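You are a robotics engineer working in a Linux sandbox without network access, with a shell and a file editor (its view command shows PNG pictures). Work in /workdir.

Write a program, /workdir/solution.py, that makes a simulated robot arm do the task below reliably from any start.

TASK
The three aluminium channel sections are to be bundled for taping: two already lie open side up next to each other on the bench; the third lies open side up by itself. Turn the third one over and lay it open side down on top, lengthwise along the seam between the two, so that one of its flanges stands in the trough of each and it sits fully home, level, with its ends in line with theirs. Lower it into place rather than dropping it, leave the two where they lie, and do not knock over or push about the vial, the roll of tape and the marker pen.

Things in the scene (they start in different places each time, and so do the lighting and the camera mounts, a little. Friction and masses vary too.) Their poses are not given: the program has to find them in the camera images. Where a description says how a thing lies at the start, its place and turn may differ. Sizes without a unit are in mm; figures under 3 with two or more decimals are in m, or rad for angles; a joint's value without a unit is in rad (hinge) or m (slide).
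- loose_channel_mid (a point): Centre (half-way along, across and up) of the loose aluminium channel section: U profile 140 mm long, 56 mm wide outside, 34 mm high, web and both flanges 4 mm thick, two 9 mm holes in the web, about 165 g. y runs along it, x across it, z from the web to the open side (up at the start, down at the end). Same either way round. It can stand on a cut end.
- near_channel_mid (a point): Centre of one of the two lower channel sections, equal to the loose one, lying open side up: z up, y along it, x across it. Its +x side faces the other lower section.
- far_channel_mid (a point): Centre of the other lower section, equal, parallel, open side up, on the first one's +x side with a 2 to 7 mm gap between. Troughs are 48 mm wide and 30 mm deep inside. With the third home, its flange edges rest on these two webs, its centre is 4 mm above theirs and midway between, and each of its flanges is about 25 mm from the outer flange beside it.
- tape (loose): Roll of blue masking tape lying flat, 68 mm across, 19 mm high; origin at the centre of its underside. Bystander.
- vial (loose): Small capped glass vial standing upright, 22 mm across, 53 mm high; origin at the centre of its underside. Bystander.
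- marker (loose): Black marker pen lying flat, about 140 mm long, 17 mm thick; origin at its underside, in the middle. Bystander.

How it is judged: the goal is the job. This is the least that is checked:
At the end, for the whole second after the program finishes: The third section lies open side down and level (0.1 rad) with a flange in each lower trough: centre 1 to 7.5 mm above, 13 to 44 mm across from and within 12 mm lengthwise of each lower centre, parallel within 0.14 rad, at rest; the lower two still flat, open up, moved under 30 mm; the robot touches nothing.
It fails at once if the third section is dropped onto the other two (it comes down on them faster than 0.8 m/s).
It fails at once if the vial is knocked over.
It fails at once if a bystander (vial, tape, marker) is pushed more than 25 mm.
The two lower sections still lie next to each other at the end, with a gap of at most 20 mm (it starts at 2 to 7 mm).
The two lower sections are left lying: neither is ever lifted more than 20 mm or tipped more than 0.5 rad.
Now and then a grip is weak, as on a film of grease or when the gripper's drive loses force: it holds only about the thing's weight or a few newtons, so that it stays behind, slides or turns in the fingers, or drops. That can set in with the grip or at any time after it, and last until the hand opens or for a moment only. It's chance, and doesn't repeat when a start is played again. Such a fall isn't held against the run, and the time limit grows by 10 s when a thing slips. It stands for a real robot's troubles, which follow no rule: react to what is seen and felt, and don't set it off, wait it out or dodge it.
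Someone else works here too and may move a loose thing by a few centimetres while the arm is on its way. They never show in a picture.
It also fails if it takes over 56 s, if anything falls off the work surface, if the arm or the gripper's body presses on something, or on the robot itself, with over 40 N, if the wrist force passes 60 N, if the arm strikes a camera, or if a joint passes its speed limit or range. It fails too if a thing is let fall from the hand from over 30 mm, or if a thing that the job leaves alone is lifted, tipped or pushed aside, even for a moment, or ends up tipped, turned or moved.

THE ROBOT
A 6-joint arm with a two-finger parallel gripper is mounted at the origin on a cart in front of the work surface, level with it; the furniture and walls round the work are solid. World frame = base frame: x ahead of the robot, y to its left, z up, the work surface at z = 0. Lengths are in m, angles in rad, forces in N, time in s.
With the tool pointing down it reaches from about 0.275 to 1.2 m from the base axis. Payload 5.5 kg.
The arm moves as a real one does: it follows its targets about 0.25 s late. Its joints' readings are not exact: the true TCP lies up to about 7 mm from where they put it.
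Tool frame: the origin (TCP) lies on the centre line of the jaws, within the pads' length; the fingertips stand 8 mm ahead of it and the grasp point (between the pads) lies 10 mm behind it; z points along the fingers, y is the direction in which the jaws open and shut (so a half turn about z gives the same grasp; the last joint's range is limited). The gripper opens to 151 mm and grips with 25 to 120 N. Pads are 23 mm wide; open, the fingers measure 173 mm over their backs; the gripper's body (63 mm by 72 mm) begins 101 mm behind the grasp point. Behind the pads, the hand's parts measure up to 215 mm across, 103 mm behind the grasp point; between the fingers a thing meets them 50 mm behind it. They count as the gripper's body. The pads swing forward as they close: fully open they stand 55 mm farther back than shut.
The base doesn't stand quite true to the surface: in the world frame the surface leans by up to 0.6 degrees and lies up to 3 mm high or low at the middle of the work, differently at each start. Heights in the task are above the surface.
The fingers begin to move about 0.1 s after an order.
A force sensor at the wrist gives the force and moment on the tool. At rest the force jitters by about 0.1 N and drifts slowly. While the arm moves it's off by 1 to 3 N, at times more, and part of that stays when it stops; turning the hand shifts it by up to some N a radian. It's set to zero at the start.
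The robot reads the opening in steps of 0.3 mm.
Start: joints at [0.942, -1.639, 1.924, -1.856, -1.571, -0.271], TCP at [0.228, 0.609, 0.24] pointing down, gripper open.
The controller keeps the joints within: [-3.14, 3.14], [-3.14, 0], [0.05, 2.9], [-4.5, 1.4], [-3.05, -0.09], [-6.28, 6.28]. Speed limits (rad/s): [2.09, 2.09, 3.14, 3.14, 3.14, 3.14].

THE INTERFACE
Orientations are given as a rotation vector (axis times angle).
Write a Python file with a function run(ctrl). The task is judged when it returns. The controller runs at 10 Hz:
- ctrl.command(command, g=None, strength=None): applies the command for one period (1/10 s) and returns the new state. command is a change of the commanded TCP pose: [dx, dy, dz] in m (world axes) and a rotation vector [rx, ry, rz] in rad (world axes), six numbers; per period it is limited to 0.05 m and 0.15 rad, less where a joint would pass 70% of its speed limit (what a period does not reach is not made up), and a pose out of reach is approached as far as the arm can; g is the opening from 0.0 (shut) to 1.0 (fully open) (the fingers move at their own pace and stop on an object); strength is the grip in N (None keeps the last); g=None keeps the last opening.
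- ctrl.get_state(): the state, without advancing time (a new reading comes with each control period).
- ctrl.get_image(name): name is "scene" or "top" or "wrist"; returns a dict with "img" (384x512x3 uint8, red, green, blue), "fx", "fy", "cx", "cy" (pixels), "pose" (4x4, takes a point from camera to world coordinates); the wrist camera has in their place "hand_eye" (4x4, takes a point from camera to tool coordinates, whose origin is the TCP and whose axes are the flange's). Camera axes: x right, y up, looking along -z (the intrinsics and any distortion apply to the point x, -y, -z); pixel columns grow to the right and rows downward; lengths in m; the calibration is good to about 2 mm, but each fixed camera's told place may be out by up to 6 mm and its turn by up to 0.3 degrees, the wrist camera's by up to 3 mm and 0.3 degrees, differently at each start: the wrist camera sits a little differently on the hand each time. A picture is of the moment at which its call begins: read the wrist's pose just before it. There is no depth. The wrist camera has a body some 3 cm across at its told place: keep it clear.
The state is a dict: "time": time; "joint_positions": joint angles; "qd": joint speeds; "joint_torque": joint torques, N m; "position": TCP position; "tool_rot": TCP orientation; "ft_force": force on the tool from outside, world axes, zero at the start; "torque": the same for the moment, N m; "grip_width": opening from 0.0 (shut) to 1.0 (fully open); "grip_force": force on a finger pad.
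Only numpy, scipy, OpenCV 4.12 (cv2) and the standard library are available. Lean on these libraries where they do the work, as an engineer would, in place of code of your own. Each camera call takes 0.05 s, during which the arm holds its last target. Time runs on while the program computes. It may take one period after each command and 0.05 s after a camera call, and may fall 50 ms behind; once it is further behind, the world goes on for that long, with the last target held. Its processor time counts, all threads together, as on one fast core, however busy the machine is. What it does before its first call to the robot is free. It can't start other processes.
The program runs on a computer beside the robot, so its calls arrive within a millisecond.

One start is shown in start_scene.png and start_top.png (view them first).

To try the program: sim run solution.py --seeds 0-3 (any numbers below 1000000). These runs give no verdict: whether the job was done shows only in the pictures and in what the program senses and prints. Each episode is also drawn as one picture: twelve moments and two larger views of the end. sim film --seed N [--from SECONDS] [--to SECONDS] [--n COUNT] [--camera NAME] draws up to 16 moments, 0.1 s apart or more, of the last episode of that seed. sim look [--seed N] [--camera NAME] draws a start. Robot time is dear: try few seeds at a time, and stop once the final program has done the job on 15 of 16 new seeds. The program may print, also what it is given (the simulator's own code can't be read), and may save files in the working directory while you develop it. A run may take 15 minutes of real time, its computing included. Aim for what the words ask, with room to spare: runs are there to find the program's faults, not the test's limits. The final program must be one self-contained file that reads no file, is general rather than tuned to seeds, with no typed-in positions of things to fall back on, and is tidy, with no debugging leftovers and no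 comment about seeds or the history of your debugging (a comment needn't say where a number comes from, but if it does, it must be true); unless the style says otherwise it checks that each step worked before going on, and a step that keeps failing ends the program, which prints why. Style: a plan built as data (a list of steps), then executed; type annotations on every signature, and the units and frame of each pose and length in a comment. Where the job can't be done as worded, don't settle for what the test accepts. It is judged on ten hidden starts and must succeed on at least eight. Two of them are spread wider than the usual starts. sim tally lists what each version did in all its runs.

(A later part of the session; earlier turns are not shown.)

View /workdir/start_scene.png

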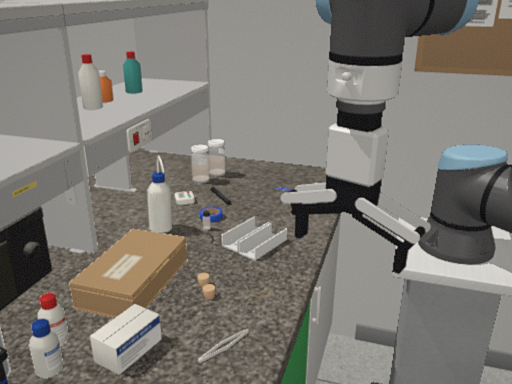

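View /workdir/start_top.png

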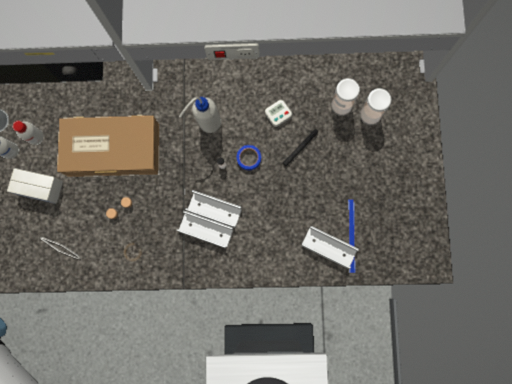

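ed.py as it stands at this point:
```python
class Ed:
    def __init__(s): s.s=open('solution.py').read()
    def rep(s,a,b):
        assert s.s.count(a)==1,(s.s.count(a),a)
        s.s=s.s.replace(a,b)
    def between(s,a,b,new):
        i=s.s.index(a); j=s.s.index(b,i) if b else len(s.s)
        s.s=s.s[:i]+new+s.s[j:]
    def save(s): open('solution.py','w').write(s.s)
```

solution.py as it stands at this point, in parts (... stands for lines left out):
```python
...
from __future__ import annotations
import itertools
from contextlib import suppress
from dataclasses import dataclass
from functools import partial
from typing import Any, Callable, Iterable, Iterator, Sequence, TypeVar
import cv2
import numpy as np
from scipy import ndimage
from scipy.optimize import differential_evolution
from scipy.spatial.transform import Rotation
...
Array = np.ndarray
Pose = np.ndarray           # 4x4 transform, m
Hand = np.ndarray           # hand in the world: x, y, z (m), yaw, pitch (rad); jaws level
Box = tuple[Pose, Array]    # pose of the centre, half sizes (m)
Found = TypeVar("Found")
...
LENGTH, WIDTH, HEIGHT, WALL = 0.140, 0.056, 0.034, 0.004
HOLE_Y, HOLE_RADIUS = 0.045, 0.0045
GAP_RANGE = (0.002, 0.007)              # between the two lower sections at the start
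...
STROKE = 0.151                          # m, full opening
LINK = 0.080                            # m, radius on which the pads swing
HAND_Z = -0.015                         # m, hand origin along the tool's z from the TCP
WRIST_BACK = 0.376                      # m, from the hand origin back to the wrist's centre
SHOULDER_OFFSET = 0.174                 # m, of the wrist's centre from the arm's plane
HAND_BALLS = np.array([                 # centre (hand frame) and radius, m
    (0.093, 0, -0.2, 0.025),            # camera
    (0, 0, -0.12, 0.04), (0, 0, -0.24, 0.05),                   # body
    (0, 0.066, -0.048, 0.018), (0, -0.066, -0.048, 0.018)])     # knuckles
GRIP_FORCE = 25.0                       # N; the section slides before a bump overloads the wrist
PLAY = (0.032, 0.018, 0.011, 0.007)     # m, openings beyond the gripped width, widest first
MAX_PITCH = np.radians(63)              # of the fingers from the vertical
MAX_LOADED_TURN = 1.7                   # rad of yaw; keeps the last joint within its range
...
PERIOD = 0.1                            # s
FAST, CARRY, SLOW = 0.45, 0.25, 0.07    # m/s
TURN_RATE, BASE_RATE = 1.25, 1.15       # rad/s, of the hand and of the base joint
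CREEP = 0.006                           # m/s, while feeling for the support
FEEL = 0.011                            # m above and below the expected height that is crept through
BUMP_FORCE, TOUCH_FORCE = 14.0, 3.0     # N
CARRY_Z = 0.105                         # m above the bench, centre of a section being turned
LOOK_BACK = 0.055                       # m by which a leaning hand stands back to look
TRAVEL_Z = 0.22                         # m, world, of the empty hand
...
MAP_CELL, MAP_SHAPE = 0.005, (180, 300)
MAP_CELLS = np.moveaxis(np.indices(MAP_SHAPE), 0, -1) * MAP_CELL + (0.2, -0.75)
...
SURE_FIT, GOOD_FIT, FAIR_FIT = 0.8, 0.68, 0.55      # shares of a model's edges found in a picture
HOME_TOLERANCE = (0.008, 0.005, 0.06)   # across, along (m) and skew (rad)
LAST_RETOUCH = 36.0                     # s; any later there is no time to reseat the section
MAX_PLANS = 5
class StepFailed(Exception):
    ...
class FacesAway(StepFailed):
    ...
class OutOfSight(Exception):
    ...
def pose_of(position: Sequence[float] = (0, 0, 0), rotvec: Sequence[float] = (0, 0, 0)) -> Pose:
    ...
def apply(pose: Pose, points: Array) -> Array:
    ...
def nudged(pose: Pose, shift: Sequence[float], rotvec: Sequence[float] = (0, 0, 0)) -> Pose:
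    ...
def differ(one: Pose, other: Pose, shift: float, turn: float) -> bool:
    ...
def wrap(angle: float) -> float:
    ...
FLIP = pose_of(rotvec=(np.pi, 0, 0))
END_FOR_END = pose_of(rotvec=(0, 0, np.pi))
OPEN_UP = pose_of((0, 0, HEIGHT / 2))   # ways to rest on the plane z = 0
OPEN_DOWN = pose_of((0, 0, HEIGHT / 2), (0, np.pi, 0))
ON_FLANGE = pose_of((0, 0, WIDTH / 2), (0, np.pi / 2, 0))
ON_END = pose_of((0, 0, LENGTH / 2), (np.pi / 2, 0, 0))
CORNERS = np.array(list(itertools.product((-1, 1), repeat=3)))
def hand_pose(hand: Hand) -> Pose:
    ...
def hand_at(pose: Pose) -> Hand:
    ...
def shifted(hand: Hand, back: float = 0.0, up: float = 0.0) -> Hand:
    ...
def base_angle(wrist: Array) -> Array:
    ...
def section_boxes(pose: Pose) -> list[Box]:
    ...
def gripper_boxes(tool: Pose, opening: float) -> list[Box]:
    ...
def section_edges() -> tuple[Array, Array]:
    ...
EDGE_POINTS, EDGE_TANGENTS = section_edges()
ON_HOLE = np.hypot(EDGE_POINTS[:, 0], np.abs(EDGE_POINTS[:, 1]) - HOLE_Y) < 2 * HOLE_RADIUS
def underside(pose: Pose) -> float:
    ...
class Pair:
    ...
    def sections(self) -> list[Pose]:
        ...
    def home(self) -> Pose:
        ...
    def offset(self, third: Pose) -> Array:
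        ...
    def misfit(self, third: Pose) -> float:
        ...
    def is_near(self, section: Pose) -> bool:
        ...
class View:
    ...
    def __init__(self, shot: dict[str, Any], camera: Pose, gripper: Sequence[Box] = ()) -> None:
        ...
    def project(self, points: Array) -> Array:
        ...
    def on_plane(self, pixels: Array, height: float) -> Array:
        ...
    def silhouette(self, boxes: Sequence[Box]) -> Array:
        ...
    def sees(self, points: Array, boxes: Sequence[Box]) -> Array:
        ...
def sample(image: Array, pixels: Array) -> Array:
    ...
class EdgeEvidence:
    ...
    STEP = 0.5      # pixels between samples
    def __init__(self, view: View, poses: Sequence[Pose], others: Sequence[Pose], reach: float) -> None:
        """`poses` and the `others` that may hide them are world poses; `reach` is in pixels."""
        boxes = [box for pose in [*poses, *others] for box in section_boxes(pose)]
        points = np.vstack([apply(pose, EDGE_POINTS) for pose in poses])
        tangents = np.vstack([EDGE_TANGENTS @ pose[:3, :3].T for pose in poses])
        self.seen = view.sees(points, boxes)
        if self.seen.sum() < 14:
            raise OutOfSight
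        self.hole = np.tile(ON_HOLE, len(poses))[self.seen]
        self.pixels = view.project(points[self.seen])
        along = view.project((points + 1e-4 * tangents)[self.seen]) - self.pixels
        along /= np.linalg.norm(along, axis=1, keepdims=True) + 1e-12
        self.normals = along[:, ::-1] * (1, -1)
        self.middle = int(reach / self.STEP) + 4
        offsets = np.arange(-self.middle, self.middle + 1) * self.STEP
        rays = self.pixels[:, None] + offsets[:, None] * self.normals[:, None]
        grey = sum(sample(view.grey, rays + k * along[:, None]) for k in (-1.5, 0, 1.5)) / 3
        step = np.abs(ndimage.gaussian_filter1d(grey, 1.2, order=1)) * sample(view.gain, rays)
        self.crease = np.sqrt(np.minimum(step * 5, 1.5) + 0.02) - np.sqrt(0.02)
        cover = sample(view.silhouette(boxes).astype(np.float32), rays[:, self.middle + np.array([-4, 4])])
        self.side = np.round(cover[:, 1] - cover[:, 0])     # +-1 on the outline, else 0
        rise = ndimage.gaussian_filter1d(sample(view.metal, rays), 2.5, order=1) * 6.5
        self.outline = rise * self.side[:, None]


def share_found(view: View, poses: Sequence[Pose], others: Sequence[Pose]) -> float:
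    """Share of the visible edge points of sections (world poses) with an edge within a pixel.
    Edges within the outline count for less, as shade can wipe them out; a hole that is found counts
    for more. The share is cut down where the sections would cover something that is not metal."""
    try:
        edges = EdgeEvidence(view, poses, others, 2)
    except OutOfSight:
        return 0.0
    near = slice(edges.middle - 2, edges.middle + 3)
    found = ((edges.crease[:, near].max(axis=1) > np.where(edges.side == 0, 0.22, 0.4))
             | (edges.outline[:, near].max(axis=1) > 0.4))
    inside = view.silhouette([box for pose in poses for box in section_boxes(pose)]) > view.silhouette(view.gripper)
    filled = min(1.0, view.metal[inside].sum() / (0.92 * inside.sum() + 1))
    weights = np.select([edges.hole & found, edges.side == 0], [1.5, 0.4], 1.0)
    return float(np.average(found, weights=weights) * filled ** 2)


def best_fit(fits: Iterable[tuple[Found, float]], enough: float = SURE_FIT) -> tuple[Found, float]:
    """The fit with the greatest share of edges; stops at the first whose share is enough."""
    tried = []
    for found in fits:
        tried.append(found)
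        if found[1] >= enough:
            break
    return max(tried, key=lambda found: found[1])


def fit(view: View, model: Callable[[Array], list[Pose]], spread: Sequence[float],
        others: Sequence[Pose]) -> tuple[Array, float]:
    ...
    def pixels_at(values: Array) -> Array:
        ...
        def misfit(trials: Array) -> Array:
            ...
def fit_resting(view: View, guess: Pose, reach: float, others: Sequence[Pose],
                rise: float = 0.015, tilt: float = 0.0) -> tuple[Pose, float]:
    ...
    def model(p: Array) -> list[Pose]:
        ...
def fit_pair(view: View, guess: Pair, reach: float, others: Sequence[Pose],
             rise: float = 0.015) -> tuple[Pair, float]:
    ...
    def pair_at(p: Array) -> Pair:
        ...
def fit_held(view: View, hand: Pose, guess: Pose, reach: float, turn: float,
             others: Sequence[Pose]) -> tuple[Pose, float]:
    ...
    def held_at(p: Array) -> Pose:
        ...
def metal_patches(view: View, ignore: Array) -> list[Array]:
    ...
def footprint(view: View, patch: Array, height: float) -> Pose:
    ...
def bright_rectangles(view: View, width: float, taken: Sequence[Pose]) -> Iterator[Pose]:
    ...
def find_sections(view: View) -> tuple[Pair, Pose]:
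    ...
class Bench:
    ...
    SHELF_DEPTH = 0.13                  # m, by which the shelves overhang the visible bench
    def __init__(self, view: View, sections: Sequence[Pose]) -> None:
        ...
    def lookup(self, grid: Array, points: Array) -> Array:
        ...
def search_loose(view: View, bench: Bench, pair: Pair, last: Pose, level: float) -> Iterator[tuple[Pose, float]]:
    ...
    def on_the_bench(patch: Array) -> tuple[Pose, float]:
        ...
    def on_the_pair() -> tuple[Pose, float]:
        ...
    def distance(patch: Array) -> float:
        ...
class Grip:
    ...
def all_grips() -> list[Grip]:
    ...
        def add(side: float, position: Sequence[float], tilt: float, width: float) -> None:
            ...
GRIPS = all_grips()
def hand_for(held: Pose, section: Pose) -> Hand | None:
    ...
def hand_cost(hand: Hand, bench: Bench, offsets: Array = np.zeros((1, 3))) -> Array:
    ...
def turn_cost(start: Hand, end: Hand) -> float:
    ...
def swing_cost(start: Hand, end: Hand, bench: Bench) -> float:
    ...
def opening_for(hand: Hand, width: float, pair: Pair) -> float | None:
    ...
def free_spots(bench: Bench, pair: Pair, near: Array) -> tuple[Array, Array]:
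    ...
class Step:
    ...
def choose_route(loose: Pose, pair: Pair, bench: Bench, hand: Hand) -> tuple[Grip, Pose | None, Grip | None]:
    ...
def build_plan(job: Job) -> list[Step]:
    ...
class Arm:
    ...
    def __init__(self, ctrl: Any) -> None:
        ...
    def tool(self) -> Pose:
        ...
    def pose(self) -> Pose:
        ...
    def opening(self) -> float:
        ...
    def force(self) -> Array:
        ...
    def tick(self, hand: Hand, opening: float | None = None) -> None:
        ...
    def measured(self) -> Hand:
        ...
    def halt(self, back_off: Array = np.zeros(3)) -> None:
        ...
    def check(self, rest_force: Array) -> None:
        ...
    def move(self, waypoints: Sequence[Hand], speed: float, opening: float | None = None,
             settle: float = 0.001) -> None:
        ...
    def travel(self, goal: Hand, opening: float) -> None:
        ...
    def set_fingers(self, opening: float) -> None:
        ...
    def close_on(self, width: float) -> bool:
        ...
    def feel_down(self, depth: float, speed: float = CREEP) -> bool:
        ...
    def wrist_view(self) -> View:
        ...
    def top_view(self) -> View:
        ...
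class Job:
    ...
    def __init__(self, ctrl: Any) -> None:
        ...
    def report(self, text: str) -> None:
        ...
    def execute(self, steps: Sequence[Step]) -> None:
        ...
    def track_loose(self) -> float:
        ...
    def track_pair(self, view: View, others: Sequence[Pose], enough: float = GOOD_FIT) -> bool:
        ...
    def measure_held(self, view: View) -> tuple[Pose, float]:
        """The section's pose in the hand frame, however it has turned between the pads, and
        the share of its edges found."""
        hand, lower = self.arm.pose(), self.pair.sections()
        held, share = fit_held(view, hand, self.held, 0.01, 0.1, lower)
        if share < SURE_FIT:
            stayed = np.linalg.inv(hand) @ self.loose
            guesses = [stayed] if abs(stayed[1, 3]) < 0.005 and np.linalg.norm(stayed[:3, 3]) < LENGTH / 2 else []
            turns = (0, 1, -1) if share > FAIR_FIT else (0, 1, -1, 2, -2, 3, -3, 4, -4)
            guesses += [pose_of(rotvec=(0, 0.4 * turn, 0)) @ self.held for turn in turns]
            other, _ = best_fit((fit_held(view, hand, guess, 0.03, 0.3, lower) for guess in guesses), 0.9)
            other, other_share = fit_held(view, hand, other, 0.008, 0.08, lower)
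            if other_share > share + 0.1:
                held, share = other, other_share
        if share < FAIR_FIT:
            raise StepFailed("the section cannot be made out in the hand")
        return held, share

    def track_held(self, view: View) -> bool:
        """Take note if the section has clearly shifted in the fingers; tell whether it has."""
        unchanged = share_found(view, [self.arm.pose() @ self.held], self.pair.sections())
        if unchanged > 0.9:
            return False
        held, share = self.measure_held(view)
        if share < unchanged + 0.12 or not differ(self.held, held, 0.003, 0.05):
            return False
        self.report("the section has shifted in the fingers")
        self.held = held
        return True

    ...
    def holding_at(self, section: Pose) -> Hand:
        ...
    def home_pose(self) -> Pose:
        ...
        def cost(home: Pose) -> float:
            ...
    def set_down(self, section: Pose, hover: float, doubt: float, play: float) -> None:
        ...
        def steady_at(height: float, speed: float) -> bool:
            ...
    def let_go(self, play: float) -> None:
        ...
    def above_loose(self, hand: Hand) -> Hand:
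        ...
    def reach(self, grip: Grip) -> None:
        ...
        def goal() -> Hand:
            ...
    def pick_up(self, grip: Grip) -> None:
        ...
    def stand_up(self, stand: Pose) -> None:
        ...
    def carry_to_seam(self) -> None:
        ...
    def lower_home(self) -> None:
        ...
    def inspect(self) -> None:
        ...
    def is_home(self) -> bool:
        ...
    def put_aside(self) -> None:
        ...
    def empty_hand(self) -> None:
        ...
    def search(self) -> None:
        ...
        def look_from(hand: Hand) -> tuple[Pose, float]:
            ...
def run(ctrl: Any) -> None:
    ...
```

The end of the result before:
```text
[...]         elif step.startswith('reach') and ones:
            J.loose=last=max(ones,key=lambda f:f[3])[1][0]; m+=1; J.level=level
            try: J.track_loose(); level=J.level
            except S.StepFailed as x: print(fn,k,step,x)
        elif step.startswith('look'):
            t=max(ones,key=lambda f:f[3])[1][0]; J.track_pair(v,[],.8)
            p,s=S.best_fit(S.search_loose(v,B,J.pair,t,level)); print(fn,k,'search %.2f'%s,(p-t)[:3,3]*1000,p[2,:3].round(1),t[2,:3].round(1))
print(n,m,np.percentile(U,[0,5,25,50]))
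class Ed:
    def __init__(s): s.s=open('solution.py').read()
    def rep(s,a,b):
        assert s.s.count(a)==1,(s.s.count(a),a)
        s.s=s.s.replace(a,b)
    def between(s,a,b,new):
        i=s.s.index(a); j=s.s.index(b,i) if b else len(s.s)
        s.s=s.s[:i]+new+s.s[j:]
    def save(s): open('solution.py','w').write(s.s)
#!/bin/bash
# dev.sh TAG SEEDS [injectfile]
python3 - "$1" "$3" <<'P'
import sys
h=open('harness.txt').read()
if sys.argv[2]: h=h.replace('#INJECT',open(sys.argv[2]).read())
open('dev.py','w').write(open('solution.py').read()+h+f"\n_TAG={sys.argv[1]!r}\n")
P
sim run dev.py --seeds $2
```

```bash
cd /workdir && cp solution.py bak_before_holes.py && python3 - <<'P'
from ed import Ed
e=Ed()
e.rep('''        self.outline = rise * self.side[:, None]

''','''        self.outline = rise * self.side[:, None]

    def found(self) -> Array:
        """Which of the points have an edge within a pixel."""
        near = slice(self.middle - 2, self.middle + 3)
        return ((self.crease[:, near].max(axis=1) > np.where(self.side == 0, 0.22, 0.4))
                | (self.outline[:, near].max(axis=1) > 0.4))

''')
e.rep('''    near = slice(edges.middle - 2, edges.middle + 3)
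    found = ((edges.crease[:, near].max(axis=1) > np.where(edges.side == 0, 0.22, 0.4))
             | (edges.outline[:, near].max(axis=1) > 0.4))
''','''    found = edges.found()
''')
e.rep('''def best_fit(''','''def hole_points_found(view: View, pose: Pose, others: Sequence[Pose]) -> int:
    """How many points on the rims of the holes of a section (world pose) are found in the picture."""
    try:
        edges = EdgeEvidence(view, [pose], others, 2)
    except OutOfSight:
        return 0
    return int(np.sum(edges.found() & edges.hole))


def best_fit(''')
e.rep('''        unchanged = share_found(view, [self.arm.pose() @ self.held], self.pair.sections())
        if unchanged > 0.9:
            return False
        held, share = self.measure_held(view)
        if share < unchanged + 0.12 or not differ(self.held, held, 0.003, 0.05):
            return False
''','''        hand, lower = self.arm.pose(), self.pair.sections()
        unchanged = share_found(view, [hand @ self.held], lower)
        if unchanged > 0.9:
            return False
        held, share = self.measure_held(view)
        if share < unchanged + 0.12 or not differ(self.held, held, 0.003, 0.05):
            return False
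        before, after = (hole_points_found(view, hand @ pose, lower) for pose in (self.held, held))
        print('HOLES',before,after,unchanged,share)
        if before >= after + 4:         # the holes are where they were: the fit has taken the pair's edges
            return False
''')
e.save()
P
time python3 a9.py
```

```text
data/B_2838.pkl 9 search 1.00 [ 0.004  0.03  -2.597] [-0.  0. -1.] [-0.  0. -1.]
data/B_7708.pkl 9 search 1.00 [ 0.243  0.166 -1.116] [-0.  0. -1.] [-0.  0. -1.]
data/C_1166.pkl 11 search 0.86 [-0.045 -0.485  0.629] [-0.  0. -1.] [ 0.  0. -1.]
data/C_1352.pkl 11 search 0.95 [-0.355 -0.603 -1.214] [-0. -0. -1.] [-0. -0. -1.]
HOLES 15 5 0.7274549098196393 0.8933333333333333
HOLES 14 6 0.7344398340248964 0.9008746355685131
HOLES 14 5 0.7226890756302522 0.8605898123324399
HOLES 11 16 0.7647058823529411 1.0
data/C_6001.pkl 9 bring it over the seam, open side down SHIFT [-3.26  -0.185  3.674] 0.7647058823529411
data/C_6001.pkl 11 search 0.86 [-0.002 -0.01   0.909] [-0.  0. -1.] [-0.  0. -1.]
data/G_2831.pkl 6 search 0.94 [ 0.26  -0.303 -1.839] [0. 1. 0.] [0. 1. 0.]
data/K_0783.pkl 8 stand it on its end the section cannot be made out in the hand 0.016269222014052183
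data/K_0783.pkl 9 stand it on its end the section cannot be made out in the hand 0.01517995827757086
data/K_0783.pkl 10 stand it on its end the section cannot be made out in the hand 0.015137599918105853
data/K_0783.pkl 11 search 0.98 [-0.084  0.046  0.396] [-1.  0.  0.] [-1.  0.  0.]
data/K_0783.pkl 12 reach for the section the section faces the other way
data/K_0783.pkl 13 reach for the section the section faces the other way
data/K_0783.pkl 15 stand it on its end the section cannot be made out in the hand 0.5480308818997176
data/K_0783.pkl 17 search 1.00 [0.262 0.22  0.031] [0. 1. 0.] [0. 1. 0.]
data/K_2447.pkl 3 search 0.93 [0.153 0.105 1.55 ] [0. 0. 1.] [-0.  0. -1.]
data/K_2447.pkl 4 reach for the section the section faces the other way
data/K_2447.pkl 5 reach for the section the section faces the other way
data/K_2447.pkl 6 reach for the section the section faces the other way
data/K_2447.pkl 9 search 0.96 [ 0.375 -0.865 19.33 ] [0. 0. 1.] [-0.  0. -1.]
data/K_2447.pkl 10 reach for the section the section faces the other way
data/K_2447.pkl 11 reach for the section the section faces the other way
data/K_2447.pkl 12 reach for the section the section faces the other way
data/K_2447.pkl 15 search 0.99 [ 0.344  0.095 -1.49 ] [0. 0. 1.] [0. 0. 1.]
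data/K_2447.pkl 23 stand it on its end the section cannot be made out in the hand 0.016117468852534525
data/L_2447.pkl 3 search 1.00 [ 0.164 -0.34  -0.657] [0. 0. 1.] [0. 0. 1.]
data/L_6541.pkl 3 search 0.99 [4.879 8.571 0.905] [0. 0. 1.] [0. 0. 1.]
data/L_6541.pkl 4 search 0.93 [ 0.216  0.213 -0.155] [0. 0. 1.] [0. 0. 1.]
data/M_1190.pkl 10 search 1.00 [-0.044 -0.533 -0.99 ] [-0.  0. -1.] [-0.  0. -1.]
data/M_4059.pkl 10 search 1.00 [-0.211 -0.612  0.071] [-0.  0. -1.] [-0.  0. -1.]
108 94 [0.015 0.724 0.867 0.968]

real	0m52.855s
user	0m52.759s
sys	0m0.282s
```

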